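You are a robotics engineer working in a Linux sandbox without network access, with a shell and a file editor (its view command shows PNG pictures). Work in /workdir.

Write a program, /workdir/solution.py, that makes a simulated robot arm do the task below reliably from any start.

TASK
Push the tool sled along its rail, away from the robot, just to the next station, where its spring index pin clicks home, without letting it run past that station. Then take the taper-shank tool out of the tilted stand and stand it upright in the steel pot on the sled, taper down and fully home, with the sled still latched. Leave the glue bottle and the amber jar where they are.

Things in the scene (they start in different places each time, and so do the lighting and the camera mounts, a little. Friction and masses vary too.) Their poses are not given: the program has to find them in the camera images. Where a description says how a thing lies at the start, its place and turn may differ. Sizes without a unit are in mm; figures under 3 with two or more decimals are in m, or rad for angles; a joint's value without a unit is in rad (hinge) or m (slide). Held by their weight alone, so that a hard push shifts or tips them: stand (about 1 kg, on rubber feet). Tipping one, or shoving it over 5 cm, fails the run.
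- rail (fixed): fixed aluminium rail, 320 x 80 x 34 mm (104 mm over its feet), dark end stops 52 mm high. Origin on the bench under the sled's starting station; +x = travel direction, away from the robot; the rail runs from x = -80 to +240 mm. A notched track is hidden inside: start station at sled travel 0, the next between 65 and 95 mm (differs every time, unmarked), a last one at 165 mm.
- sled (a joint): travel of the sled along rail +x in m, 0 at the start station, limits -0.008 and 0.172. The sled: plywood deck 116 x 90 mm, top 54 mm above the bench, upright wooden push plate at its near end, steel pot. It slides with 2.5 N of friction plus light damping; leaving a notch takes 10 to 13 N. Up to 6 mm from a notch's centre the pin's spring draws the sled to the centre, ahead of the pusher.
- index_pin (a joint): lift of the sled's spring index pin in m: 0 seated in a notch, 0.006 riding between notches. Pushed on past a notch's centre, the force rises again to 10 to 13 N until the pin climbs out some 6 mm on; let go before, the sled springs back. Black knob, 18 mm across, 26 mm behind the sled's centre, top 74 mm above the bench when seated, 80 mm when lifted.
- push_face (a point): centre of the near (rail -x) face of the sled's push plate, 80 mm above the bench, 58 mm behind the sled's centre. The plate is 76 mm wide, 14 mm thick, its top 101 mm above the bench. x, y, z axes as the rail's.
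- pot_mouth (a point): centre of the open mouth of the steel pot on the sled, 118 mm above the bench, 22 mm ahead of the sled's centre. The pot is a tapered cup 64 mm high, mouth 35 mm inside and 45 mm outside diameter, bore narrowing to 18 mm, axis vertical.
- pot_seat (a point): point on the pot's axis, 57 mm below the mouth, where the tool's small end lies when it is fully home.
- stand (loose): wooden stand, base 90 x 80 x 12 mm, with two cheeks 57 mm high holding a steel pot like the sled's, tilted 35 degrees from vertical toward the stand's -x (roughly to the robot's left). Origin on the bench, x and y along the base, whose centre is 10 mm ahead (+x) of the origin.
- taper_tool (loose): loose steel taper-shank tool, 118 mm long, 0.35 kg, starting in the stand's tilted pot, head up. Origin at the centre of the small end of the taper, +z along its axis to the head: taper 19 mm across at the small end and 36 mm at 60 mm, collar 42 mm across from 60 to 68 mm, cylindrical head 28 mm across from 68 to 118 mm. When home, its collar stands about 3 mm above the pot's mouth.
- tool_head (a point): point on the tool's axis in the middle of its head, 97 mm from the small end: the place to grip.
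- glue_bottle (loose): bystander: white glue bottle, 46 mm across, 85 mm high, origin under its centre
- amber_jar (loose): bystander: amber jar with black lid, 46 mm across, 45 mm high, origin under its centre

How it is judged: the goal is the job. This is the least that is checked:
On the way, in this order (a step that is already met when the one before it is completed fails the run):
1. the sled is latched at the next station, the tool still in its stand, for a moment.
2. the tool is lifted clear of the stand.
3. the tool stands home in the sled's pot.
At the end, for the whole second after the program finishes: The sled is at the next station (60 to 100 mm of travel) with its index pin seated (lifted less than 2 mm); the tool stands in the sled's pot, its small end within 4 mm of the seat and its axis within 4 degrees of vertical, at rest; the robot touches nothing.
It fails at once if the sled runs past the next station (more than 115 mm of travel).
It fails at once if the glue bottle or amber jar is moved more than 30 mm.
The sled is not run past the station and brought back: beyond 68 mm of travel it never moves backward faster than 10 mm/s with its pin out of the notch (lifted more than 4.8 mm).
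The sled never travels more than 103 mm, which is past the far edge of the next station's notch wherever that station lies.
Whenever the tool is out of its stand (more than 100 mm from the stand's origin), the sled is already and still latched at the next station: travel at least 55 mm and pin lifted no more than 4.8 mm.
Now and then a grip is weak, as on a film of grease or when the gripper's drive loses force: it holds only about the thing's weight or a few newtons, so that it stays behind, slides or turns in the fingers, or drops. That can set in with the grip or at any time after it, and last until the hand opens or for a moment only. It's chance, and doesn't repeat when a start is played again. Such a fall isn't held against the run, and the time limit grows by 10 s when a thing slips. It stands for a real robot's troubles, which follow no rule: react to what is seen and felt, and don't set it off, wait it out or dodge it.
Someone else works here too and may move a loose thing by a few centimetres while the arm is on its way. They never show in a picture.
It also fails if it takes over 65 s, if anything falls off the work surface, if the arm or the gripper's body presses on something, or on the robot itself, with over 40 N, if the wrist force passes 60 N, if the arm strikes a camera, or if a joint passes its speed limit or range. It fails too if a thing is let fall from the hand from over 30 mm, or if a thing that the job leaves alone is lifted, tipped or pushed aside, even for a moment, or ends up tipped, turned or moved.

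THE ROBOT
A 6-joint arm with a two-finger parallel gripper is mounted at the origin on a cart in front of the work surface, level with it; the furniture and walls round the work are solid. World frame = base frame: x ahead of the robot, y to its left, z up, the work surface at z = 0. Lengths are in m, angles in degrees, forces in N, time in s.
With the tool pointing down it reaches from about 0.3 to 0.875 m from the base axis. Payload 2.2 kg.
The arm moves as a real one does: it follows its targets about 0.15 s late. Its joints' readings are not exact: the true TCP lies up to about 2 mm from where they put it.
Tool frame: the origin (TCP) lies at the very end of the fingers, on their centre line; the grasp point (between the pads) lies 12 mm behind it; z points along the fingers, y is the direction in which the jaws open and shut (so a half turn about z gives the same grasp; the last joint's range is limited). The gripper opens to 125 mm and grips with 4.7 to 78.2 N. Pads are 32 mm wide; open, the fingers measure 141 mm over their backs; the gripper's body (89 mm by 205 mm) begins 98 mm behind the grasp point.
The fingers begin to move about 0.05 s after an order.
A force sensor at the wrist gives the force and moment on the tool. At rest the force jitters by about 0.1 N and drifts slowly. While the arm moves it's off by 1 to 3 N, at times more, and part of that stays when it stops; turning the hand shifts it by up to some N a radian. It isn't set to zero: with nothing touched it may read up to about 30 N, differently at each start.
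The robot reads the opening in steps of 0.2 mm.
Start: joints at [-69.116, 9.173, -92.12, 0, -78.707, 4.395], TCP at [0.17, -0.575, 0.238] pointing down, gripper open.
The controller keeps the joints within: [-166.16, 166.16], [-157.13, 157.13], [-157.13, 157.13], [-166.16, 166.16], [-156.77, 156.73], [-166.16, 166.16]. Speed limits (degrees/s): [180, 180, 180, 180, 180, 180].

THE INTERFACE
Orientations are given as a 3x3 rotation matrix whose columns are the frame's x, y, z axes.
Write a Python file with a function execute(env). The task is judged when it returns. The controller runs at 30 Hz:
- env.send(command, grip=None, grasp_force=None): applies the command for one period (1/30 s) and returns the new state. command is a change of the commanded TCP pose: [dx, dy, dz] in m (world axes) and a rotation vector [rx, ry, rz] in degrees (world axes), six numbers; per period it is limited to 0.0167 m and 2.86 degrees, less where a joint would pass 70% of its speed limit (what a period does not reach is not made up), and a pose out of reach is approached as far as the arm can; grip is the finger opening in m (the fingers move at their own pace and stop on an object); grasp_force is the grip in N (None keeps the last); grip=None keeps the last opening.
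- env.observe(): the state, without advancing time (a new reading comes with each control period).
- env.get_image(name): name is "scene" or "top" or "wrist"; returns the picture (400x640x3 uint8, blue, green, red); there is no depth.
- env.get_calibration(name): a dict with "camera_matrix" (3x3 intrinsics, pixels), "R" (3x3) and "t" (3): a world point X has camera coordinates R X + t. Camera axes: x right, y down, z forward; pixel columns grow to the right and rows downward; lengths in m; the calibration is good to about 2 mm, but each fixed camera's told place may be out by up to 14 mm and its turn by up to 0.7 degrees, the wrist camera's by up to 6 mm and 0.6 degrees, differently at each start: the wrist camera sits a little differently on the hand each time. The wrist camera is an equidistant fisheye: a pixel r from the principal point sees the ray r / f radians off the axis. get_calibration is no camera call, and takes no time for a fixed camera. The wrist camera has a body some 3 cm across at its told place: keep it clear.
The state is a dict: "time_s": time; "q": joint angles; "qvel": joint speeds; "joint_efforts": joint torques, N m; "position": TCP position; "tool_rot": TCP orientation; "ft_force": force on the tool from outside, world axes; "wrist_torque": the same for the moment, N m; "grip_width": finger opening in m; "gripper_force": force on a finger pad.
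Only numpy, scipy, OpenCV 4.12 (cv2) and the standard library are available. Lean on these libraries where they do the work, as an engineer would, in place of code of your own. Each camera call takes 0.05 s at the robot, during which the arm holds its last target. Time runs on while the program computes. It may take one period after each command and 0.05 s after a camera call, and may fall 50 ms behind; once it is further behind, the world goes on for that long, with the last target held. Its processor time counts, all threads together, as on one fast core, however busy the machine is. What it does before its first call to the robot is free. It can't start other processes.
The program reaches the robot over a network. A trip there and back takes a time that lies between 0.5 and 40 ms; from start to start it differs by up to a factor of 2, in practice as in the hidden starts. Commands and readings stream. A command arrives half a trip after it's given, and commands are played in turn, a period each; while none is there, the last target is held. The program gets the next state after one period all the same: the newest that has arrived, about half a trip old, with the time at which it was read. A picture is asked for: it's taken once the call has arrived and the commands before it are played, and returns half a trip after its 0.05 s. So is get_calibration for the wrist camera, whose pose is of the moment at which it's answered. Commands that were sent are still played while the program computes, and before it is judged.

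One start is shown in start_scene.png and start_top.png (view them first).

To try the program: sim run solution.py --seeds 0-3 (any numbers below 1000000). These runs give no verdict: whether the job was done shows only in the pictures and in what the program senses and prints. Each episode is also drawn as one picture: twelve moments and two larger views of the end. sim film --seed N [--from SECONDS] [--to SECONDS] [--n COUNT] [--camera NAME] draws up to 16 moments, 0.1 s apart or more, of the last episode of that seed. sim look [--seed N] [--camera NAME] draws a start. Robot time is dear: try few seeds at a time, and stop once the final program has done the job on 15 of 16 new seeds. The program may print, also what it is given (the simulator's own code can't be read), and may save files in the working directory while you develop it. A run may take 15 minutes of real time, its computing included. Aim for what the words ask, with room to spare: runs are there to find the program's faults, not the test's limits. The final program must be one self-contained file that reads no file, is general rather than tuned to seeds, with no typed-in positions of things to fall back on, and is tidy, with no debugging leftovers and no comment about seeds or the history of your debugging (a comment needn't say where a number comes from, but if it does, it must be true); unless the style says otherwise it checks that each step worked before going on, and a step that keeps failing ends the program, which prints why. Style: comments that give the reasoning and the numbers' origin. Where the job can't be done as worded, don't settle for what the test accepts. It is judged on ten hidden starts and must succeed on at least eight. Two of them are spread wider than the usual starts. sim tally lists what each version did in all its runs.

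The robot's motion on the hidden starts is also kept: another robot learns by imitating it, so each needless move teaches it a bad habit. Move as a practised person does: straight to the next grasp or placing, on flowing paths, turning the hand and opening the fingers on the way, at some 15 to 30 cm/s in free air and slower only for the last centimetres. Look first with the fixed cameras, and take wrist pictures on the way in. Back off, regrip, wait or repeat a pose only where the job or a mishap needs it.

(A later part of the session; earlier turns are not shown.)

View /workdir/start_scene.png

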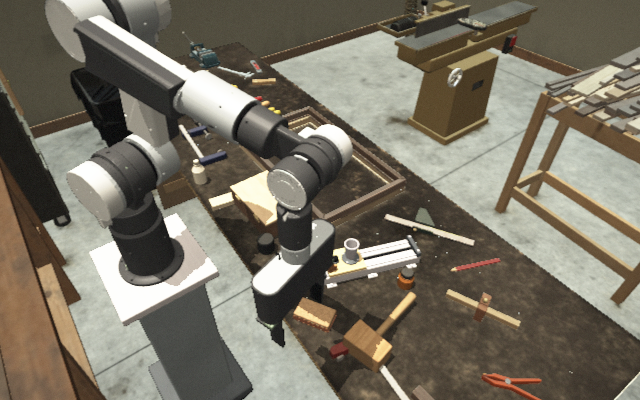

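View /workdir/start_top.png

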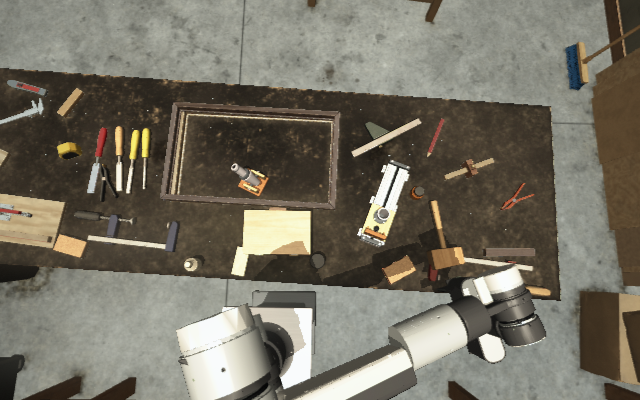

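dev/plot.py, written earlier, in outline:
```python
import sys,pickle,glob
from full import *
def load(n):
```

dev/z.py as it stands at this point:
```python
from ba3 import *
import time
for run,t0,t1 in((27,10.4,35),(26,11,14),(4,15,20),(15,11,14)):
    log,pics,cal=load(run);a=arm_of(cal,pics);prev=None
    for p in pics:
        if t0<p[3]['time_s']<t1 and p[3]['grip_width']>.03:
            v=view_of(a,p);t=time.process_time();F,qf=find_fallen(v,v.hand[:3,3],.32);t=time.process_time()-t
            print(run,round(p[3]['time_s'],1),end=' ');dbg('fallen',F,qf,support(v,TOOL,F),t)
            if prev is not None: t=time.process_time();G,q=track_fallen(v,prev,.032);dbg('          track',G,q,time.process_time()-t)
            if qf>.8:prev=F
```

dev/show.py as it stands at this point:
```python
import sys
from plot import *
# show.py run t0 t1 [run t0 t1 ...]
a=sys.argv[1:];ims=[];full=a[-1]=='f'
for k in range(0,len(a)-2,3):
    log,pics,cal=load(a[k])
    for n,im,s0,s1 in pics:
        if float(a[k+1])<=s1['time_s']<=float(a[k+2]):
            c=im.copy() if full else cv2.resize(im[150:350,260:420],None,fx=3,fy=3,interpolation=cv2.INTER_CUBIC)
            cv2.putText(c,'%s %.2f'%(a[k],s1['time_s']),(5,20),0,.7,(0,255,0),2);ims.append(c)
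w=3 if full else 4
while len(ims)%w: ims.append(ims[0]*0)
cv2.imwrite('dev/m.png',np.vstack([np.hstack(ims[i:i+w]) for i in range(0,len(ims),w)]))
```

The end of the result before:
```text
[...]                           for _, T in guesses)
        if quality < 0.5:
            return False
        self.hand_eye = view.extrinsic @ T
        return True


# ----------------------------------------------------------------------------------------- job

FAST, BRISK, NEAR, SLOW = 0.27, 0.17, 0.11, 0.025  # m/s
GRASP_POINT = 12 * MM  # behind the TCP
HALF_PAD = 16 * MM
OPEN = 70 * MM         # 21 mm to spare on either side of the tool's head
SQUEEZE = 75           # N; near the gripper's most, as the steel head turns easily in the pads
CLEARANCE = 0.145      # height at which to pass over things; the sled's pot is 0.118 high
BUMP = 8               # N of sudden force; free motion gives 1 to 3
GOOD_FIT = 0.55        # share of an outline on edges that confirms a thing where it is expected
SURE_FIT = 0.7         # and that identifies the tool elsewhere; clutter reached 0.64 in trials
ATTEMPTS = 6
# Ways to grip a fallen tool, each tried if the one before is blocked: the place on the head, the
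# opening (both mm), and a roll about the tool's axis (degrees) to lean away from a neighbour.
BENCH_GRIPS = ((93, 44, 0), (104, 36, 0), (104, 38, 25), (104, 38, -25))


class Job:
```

```bash
cd /workdir; cat > dev/z.py <<'E'
from plot import *
np.set_printoptions(precision=2,suppress=True,linewidth=170)
log,pics,cal=load(31)
for (s,c,g,f) in log:
    t=s['time_s']
    if 15.9<t<17 or 18.9<t<19.1 or 9.0<t<9.8: print('%.2f'%t,s['position']*1000,c[:3]*1000,s['ft_force'],s['wrist_torque'],round(s['gripper_force'],2),round(s['grip_width']*1000,1),g,f)
E
python3 dev/z.py; python3 dev/show.py 31 15.5 18
```

View /workdir/dev/m.png

```text
9.02 [413.55 269.85 111.5 ] [0. 0. 0.] [ -0.52  -7.56 -13.76] [ 0.39 -0.65  0.17] 0.0 31.1 0 75
9.05 [413.4  269.8  111.47] [0. 0. 0.] [ -0.9   -7.57 -12.92] [ 0.43 -0.54  0.07] 75.04 27.0 0 75
9.08 [413.4  269.81 111.47] [0.   0.01 0.01] [ -1.07  -7.77 -13.36] [ 0.38 -0.59  0.12] 74.99 27.0 0 75
9.12 [413.39 269.83 111.46] [0.02 0.04 0.06] [ -0.91  -7.54 -12.96] [ 0.36 -0.59  0.12] 74.99 27.0 0 75
9.15 [413.39 269.81 111.44] [0.05 0.11 0.17] [ -0.99  -7.39 -13.05] [ 0.38 -0.57  0.11] 74.99 27.0 0 75
9.18 [413.4  269.81 111.44] [0.1  0.22 0.34] [ -0.79  -7.36 -12.79] [ 0.38 -0.56  0.11] 74.99 27.0 0 75
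9.22 [413.42 269.82 111.46] [0.17 0.38 0.59] [ -0.73  -7.2  -12.32] [ 0.35 -0.56  0.11] 74.99 27.0 0 75
9.25 [413.3  269.85 111.46] [0.26 0.58 0.91] [ -0.91  -6.99 -12.04] [ 0.34 -0.45  0.1 ] 66.54 27.0 0 75
9.28 [413.28 269.87 111.42] [0.37 0.81 1.28] [ -0.66  -7.55 -11.75] [ 0.25 -0.49  0.15] 60.98 27.0 0 75
9.32 [413.26 269.84 111.42] [0.49 1.08 1.69] [ -0.85  -8.35 -13.34] [ 0.2  -0.56  0.21] 59.71 27.0 0 75
9.35 [413.21 269.91 111.47] [0.61 1.34 2.11] [ -0.61 -10.7  -16.8 ] [ 0.25 -0.81  0.31] 59.41 27.0 0 75
9.38 [413.2  269.97 111.64] [0.73 1.61 2.52] [ -0.79 -11.81 -19.33] [ 0.3  -0.99  0.41] 59.34 27.0 0 75
9.42 [413.28 270.25 112.37] [0.84 1.84 2.9 ] [ -0.36 -12.39 -20.15] [ 0.31 -1.08  0.47] 59.32 27.0 0 75
9.45 [413.65 271.11 113.98] [0.93 2.04 3.21] [ -0.01 -12.07 -19.92] [ 0.28 -1.08  0.47] 59.32 27.0 0 75
9.48 [414.31 272.52 116.37] [1.   2.2  3.46] [  0.28 -11.84 -19.5 ] [ 0.25 -1.02  0.45] 59.32 27.0 0 75
9.52 [415.18 274.41 119.33] [1.06 2.31 3.64] [  0.03 -11.66 -19.44] [ 0.24 -0.95  0.4 ] 59.32 27.0 0 75
9.55 [416.16 276.58 122.61] [1.08 2.37 3.76] [ -1.45 -11.21 -19.08] [ 0.23 -0.89  0.37] 59.31 27.0 0 75
9.72 [420.88 286.56 136.29] [0. 0. 0.] [ -1.36  -8.87 -12.97] [ 0.29 -0.59  0.17] 0.18 19.5 0 75
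9.76 [421.57 287.6  137.07] [0. 0. 0.] [ -0.21  -7.34 -13.31] [ 0.45 -0.7   0.19] 0.0 9.7 0.07 75
9.79 [421.77 288.   137.77] [0. 0. 0.] [ -0.3   -7.84 -13.17] [ 0.38 -0.66  0.19] 0.0 7.9 0.07 75
15.93 [ 460.33 -238.63  242.38] [ 0.62 -8.56  0.24] [ -2.2   -4.02 -27.13] [ 0.59 -0.05 -0.22] 75.0 27.0 0 75
15.96 [ 461.   -246.95  242.53] [ 0.59 -8.15  0.06] [ -1.84  -6.74 -27.9 ] [ 0.19 -0.05 -0.19] 75.0 27.0 0 75
15.99 [ 461.81 -256.09  242.99] [ 0.55 -7.57 -0.2 ] [ -1.49  -8.47 -28.04] [-0.28 -0.06 -0.18] 75.0 27.0 0 75
16.02 [ 462.41 -265.27  243.56] [ 0.49 -6.82 -0.54] [ -1.66  -7.93 -27.32] [-0.61  0.1  -0.18] 74.99 27.0 0 75
16.06 [ 463.05 -274.02  243.97] [ 0.43 -5.94 -0.93] [ -2.41  -9.49 -25.89] [-0.74  0.08 -0.17] 75.0 27.0 0 75
16.09 [ 463.58 -282.14  244.07] [ 0.36 -4.98 -1.37] [ -2.13 -11.03 -24.05] [-0.79  0.19 -0.18] 75.0 27.0 0 75
16.12 [ 463.99 -289.53  243.72] [ 0.28 -3.98 -1.82] [ -2.96 -11.2  -25.74] [-0.78  0.18 -0.19] 75.0 27.0 0 75
16.16 [ 464.33 -296.21  243.03] [ 0.21 -3.02 -2.25] [ -3.22 -10.91 -25.56] [-0.8   0.23 -0.19] 75.0 27.0 0 75
16.19 [ 464.62 -302.18  241.97] [ 0.15 -2.14 -2.65] [ -3.24 -11.39 -27.38] [-0.87  0.25 -0.2 ] 75.0 27.0 0 75
16.23 [ 464.79 -307.34  240.53] [ 0.1  -1.39 -2.98] [ -1.51 -12.57 -26.36] [-0.91  0.29 -0.21] 75.0 27.0 0 75
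16.26 [ 465.04 -311.64  238.68] [ 0.06 -0.81 -3.25] [ -2.82 -12.91 -25.25] [-0.94  0.58 -0.21] 75.0 27.0 0 75
16.29 [ 465.74 -315.05  236.34] [ 0.03 -0.4  -3.43] [ -3.45 -12.37 -25.62] [-0.93  0.75 -0.21] 75.0 27.0 0 75
16.32 [ 466.91 -317.6   233.51] [ 0.01 -0.15 -3.54] [ -2.75 -12.13 -26.55] [-0.93  0.68 -0.21] 75.0 27.0 0 75
16.36 [ 468.39 -319.29  230.52] [ 0.   -0.03 -3.6 ] [ -2.58 -10.88 -21.76] [-0.58  0.58 -0.22] 75.0 27.0 0 75
16.44 [ 473.57 -322.82  226.04] [-0.    0.   -3.61] [ -1.78 -10.15 -16.43] [-0.62  0.19 -0.22] 74.88 27.0 0 75
16.48 [ 474.72 -323.41  223.87] [-0.77  0.59 15.97] [ -2.42  -9.76 -15.98] [-0.62 -0.26 -0.23] 75.07 27.0 0 75
16.51 [ 476.72 -324.01  222.48] [-0.21  0.16  4.35] [  3.14 -10.94 -15.22] [-0.99 -1.56 -0.21] 75.0 27.0 0 75
16.54 [ 477.97 -324.09  222.66] [0. 0. 0.] [  7.97 -11.46 -17.95] [-1.21 -1.93 -0.23] 75.0 27.0 0 75
16.57 [ 476.01 -323.14  224.  ] [0. 0. 0.] [  1.72  -8.54 -17.12] [-0.75 -0.46 -0.23] 75.0 27.0 0 75
16.61 [ 473.2  -322.11  226.02] [0. 0. 0.] [ -3.29  -7.12 -16.97] [-0.33  0.63 -0.22] 75.0 27.0 0 75
16.64 [ 471.42 -321.68  227.88] [0. 0. 0.] [ -4.81  -7.79 -17.07] [-0.34  0.9  -0.21] 75.0 27.0 0 75
16.68 [ 471.64 -321.78  229.35] [ 0.   -0.    0.01] [ -2.96  -8.02 -17.17] [-0.4   0.6  -0.23] 75.0 27.0 0 75
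16.71 [ 472.66 -322.1   230.5 ] [ 0.   -0.    0.06] [ -1.48  -8.03 -16.28] [-0.43  0.32 -0.23] 75.0 27.0 0 75
16.74 [ 473.13 -322.43  231.28] [ 0.01 -0.01  0.15] [ -1.18  -8.18 -16.21] [-0.46  0.3  -0.22] 75.0 27.0 0 75
16.77 [ 473.1  -322.67  231.68] [ 0.03 -0.02  0.29] [ -1.77  -8.7  -16.57] [-0.47  0.42 -0.22] 75.0 27.0 0 75
16.81 [ 472.91 -322.71  231.74] [ 0.04 -0.03  0.47] [ -1.72  -8.82 -17.05] [-0.5   0.46 -0.21] 75.0 27.0 0 75
16.84 [ 472.77 -322.52  231.67] [ 0.06 -0.04  0.66] [ -1.84  -8.55 -17.69] [-0.44  0.45 -0.21] 75.0 27.0 0 75
16.88 [ 472.66 -322.32  231.71] [ 0.07 -0.05  0.84] [ -1.71  -8.19 -18.1 ] [-0.39  0.44 -0.22] 75.0 27.0 0 75
16.91 [ 472.6  -322.31  231.98] [ 0.08 -0.06  0.98] [ -2.12  -8.32 -18.25] [-0.41  0.45 -0.21] 75.0 27.0 0 75
16.94 [ 472.65 -322.47  232.47] [ 0.09 -0.07  1.08] [ -2.21  -8.84 -18.32] [-0.45  0.45 -0.22] 75.0 27.0 0 75
16.98 [ 472.83 -322.62  233.19] [ 0.1  -0.07  1.11] [ -1.93  -9.41 -18.18] [-0.48  0.44 -0.21] 75.0 27.0 0 75
18.93 [ 472.83 -323.51  152.22] [-0.   -0.   -0.84] [ -3.61  -8.   -16.53] [-0.25  0.57 -0.21] 75.0 27.0 0 75
18.96 [ 472.77 -323.43  151.21] [-0.   -0.   -0.84] [ -3.86  -7.69 -15.73] [-0.24  0.6  -0.22] 75.0 27.0 0 75
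18.99 [ 472.66 -323.34  150.2 ] [-0.   -0.   -0.84] [ -3.9   -7.62 -15.2 ] [-0.19  0.62 -0.21] 75.0 27.0 0 75
19.02 [ 472.56 -323.29  149.25] [-0.   -0.   -0.84] [ -4.31  -7.36 -15.34] [-0.15  0.65 -0.22] 75.0 27.0 0 75
19.06 [ 472.41 -323.25  148.36] [-0.   -0.   -0.84] [ -4.1   -7.39 -12.67] [-0.07  0.72 -0.22] 75.0 27.0 0 75
19.09 [ 472.4  -323.25  148.06] [ 0. -0.  0.] [-4.25 -6.58 -9.34] [ 0.15  0.97 -0.24] 75.0 27.0 0.07 75
```

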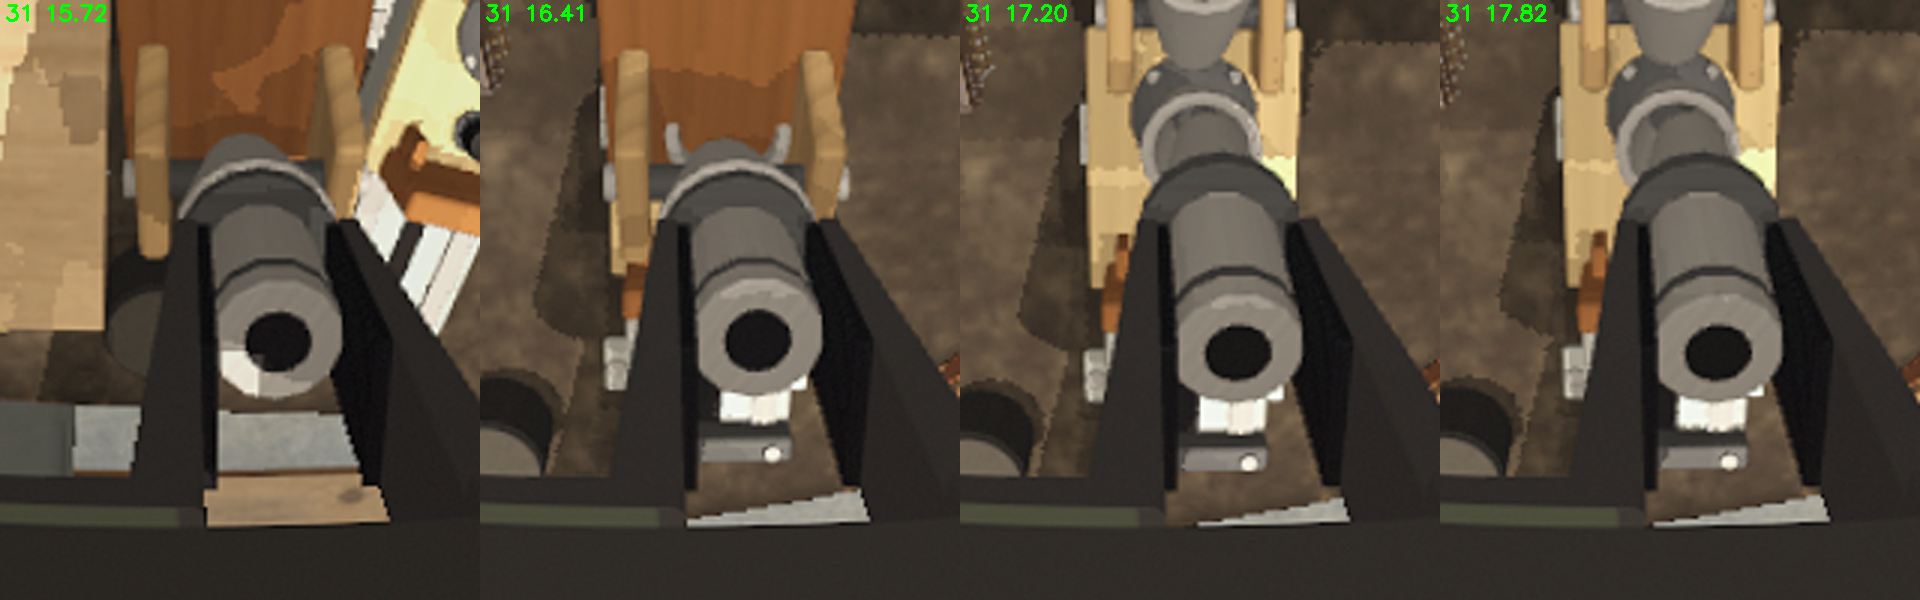

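```bash
cd /workdir; cat > dev/pull.py <<'E'
from plot import *
np.set_printoptions(precision=1,suppress=True,linewidth=200)
for run in (sys.argv[1:] or [0]+list(range(5,32))):
    log,pics,cal=load(run);g=lambda k:np.array([l[0][k] for l in log]);F=g('ft_force');t=g('time_s');w=g('grip_width');G=g('gripper_force');P=g('position');R=g('tool_rot')
    for i in np.flatnonzero((G[1:]>40)&(G[:-1]<40)&(w[1:]>.02))+1:
        if abs(P[i,2]-.11)>.02 or i+26>len(t):continue
        a=unit(P[i+24]-P[i]) if np.linalg.norm(P[i+24]-P[i])>.01 else -R[i][:,2]
        d=F[i-1:i+26]-F[i-6:i-2].mean(0);ax=d@a;lat=np.linalg.norm(d-np.outer(ax,a),axis=1)
        print(run,'%.1f'%t[i],'press %.1f pull %.1f after %.1f lat %.1f'%(ax.max(),ax.min(),ax[-5:].mean(),lat[:18].max()),ax[1:22:1].round(0).astype(int))
E
python3 dev/pull.py; sim film --seed 22 --from 9.2 --to 13.7 --n 16 --camera wrist
```

```text
0 10.6 press 3.2 pull -7.6 after -5.3 lat 2.7 [ 0  1  1  1  1  2  2  3  3  2  1 -2 -5 -8 -7 -6 -5 -2 -2 -3 -4]
5 8.2 press 1.0 pull -8.3 after -4.1 lat 3.0 [ 1  0  1  1  1  1  1  1  0 -4 -8 -8 -7 -5 -4 -5 -3 -2 -3 -5 -5]
6 8.5 press 1.4 pull -9.2 after -4.4 lat 3.2 [ 1  1  1  1  1  1  1  0 -1 -5 -9 -9 -7 -6 -5 -5 -3 -2 -3 -4 -4]
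7 9.1 press 1.4 pull -7.4 after -3.7 lat 2.2 [ 1  0  1  1  1  1  1  1  0 -4 -7 -6 -4 -3 -4 -2 -1 -1 -2 -4 -4]
8 9.1 press 1.8 pull -7.3 after -3.6 lat 2.5 [ 1  1  2  1  2  2  2  2  0 -4 -7 -5 -4 -4 -4 -3 -3 -1 -2 -4 -5]
9 8.6 press 2.1 pull -7.7 after -3.2 lat 2.3 [ 2  1  1  1  1  2  2  2  0 -3 -8 -5 -6 -4 -3 -3 -1 -2 -3 -4 -5]
10 9.3 press 0.8 pull -3.3 after 0.3 lat 1.8 [ 1  0  0  1  1  1  1  1  0 -1 -3 -3 -3 -3 -2  0  0  0  1  0  0]
10 10.2 press 3.9 pull -9.1 after -4.2 lat 3.6 [ 0 -1 -1  1  2  4  4  4  3  3  1 -5 -9 -8 -7 -6 -5 -3 -2 -3 -4]
11 8.7 press 1.1 pull -6.1 after -2.8 lat 2.6 [ 1  0  1  1  1  1  1  1  0 -4 -6 -5 -4 -4 -3 -3 -2 -1 -2 -3 -3]
12 9.5 press 2.3 pull -6.4 after -1.9 lat 1.9 [ 1  1  1  1  1  1  2  2  0 -3 -6 -6 -5 -4 -3 -3  0 -1 -2 -3 -3]
13 9.3 press 1.0 pull -7.7 after -3.7 lat 2.0 [ 1  0  1  1  1  1  1  1  0 -4 -8 -6 -5 -4 -4 -3 -2 -2 -3 -4 -5]
14 9.0 press 2.2 pull -7.3 after -2.8 lat 1.9 [ 1  1  1  1  1  2  2  2  0 -3 -6 -7 -5 -5 -3 -1 -1 -1 -1 -3 -4]
15 8.7 press 1.9 pull -8.4 after -3.8 lat 3.2 [ 2  1  1  1  1  1  1  0  0 -4 -8 -8 -6 -6 -4 -4 -2 -2 -3 -4 -5]
16 9.5 press 3.1 pull -7.2 after -3.8 lat 2.9 [ 1  1  1  1  2  2  3  3  2 -1 -5 -7 -6 -4 -4 -3  0 -1 -1 -4 -4]
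17 9.2 press 1.5 pull -7.6 after -4.5 lat 2.5 [ 1  0  1  1  1  1  1  2  0 -4 -8 -7 -5 -5 -4 -3 -2 -2 -3 -4 -5]
18 10.0 press 1.9 pull -8.1 after -4.1 lat 2.5 [ 2  1  2  2  2  2  2  2  2 -2 -7 -8 -6 -4 -3 -4 -3 -2 -3 -4 -5]
19 9.2 press 1.5 pull -7.7 after -4.5 lat 2.6 [ 1  0  1  1  1  1  1  1  0 -4 -8 -7 -5 -5 -4 -3 -2 -2 -3 -4 -5]
20 9.6 press 1.9 pull -5.9 after -3.1 lat 2.1 [ 2  1  2  1  1  1  1  0 -1 -4 -6 -4 -3 -3 -3 -4  0 -1 -3 -4 -4]
21 8.6 press 2.6 pull -10.0 after -3.4 lat 2.7 [  2   1   2   2   3   2   2   1   0  -4  -8  -9 -10 -10 -10  -8  -2  -3  -3  -3  -4]
21 10.4 press -0.8 pull -2.4 after -1.6 lat 1.6 [-1 -2 -2 -2 -2 -2 -2 -2 -2 -2 -2 -2 -2 -2 -2 -2 -2 -2 -2 -2 -2]
21 11.3 press 0.7 pull -3.7 after 0.1 lat 0.8 [ 1  0  0  0  0  0  0  0  0 -3 -4 -3 -3 -2 -2 -3 -1  0  1  1  0]
21 12.7 press 1.2 pull -7.3 after -3.9 lat 3.4 [ 1  1  1  1  1  1  1  1  1 -2 -7 -7 -7 -5 -4 -4 -2 -3 -4 -5 -4]
22 9.8 press 1.7 pull -8.6 after -0.1 lat 2.0 [ 1  0  1  1  1  1  1  1  1 -2 -6 -8 -9 -8 -8 -8 -7  1  2  2  1]
22 13.3 press 1.7 pull -7.6 after -4.5 lat 2.5 [ 2  1  1  1  1  1  1  0 -1 -4 -8 -6 -6 -6 -5 -4 -1 -2 -4 -6 -6]
23 9.3 press 2.3 pull -6.4 after -3.1 lat 2.5 [ 2  1  2  2  2  2  2  2  2 -1 -6 -6 -4 -3 -2 -2 -2 -2 -3 -4 -5]
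24 8.9 press 1.4 pull -8.4 after -3.5 lat 2.5 [ 1  1  1  1  1  1  1  1  0 -4 -8 -7 -5 -4 -2 -3 -1 -3 -5 -5 -6]
25 8.9 press 1.6 pull -8.1 after -3.1 lat 2.8 [ 1  0  1  1  1  1  1  2  1 -3 -7 -8 -7 -5 -4 -4 -2 -2 -3 -4 -5]
26 9.2 press 1.4 pull -8.4 after -4.4 lat 2.7 [ 1  1  1  1  1  1  1  1  0 -4 -8 -8 -6 -6 -4 -3 -3 -2 -3 -4 -5]
27 9.0 press 1.7 pull -8.1 after -3.2 lat 2.9 [ 1  0  1  1  1  1  1  2  0 -4 -8 -7 -5 -4 -3 -3 -2 -2 -3 -4 -5]
28 8.2 press 1.2 pull -7.8 after -4.3 lat 2.9 [ 1  1  1  1  1  1  1  0 -1 -4 -7 -8 -6 -4 -4 -3 -2 -2 -3 -3 -4]
29 9.1 press 2.1 pull -6.2 after -2.7 lat 2.2 [ 1  1  1  1  1  1  2  2  1 -3 -6 -6 -5 -3 -3 -3 -1 -1 -2 -3 -3]
30 9.1 press 2.0 pull -7.7 after -2.9 lat 3.0 [ 1  1  1  1  1  1  2  2  0 -4 -8 -6 -5 -4 -4 -3 -2 -1 -3 -4 -5]
31 9.1 press 1.8 pull -7.6 after -0.1 lat 2.4 [ 1  0  1  1  1  1  2  2  0 -4 -7 -8 -7 -7 -6 -6  0  1  1  1  0]
31 12.6 press 2.1 pull -15.4 after -12.7 lat 9.8 [  0   1   1   1   1   2   2   2   1  -3  -8 -12 -15 -15 -15 -15  -8 -11 -13 -15 -15]
picture: /workdir/pics/part_1_22.png
```

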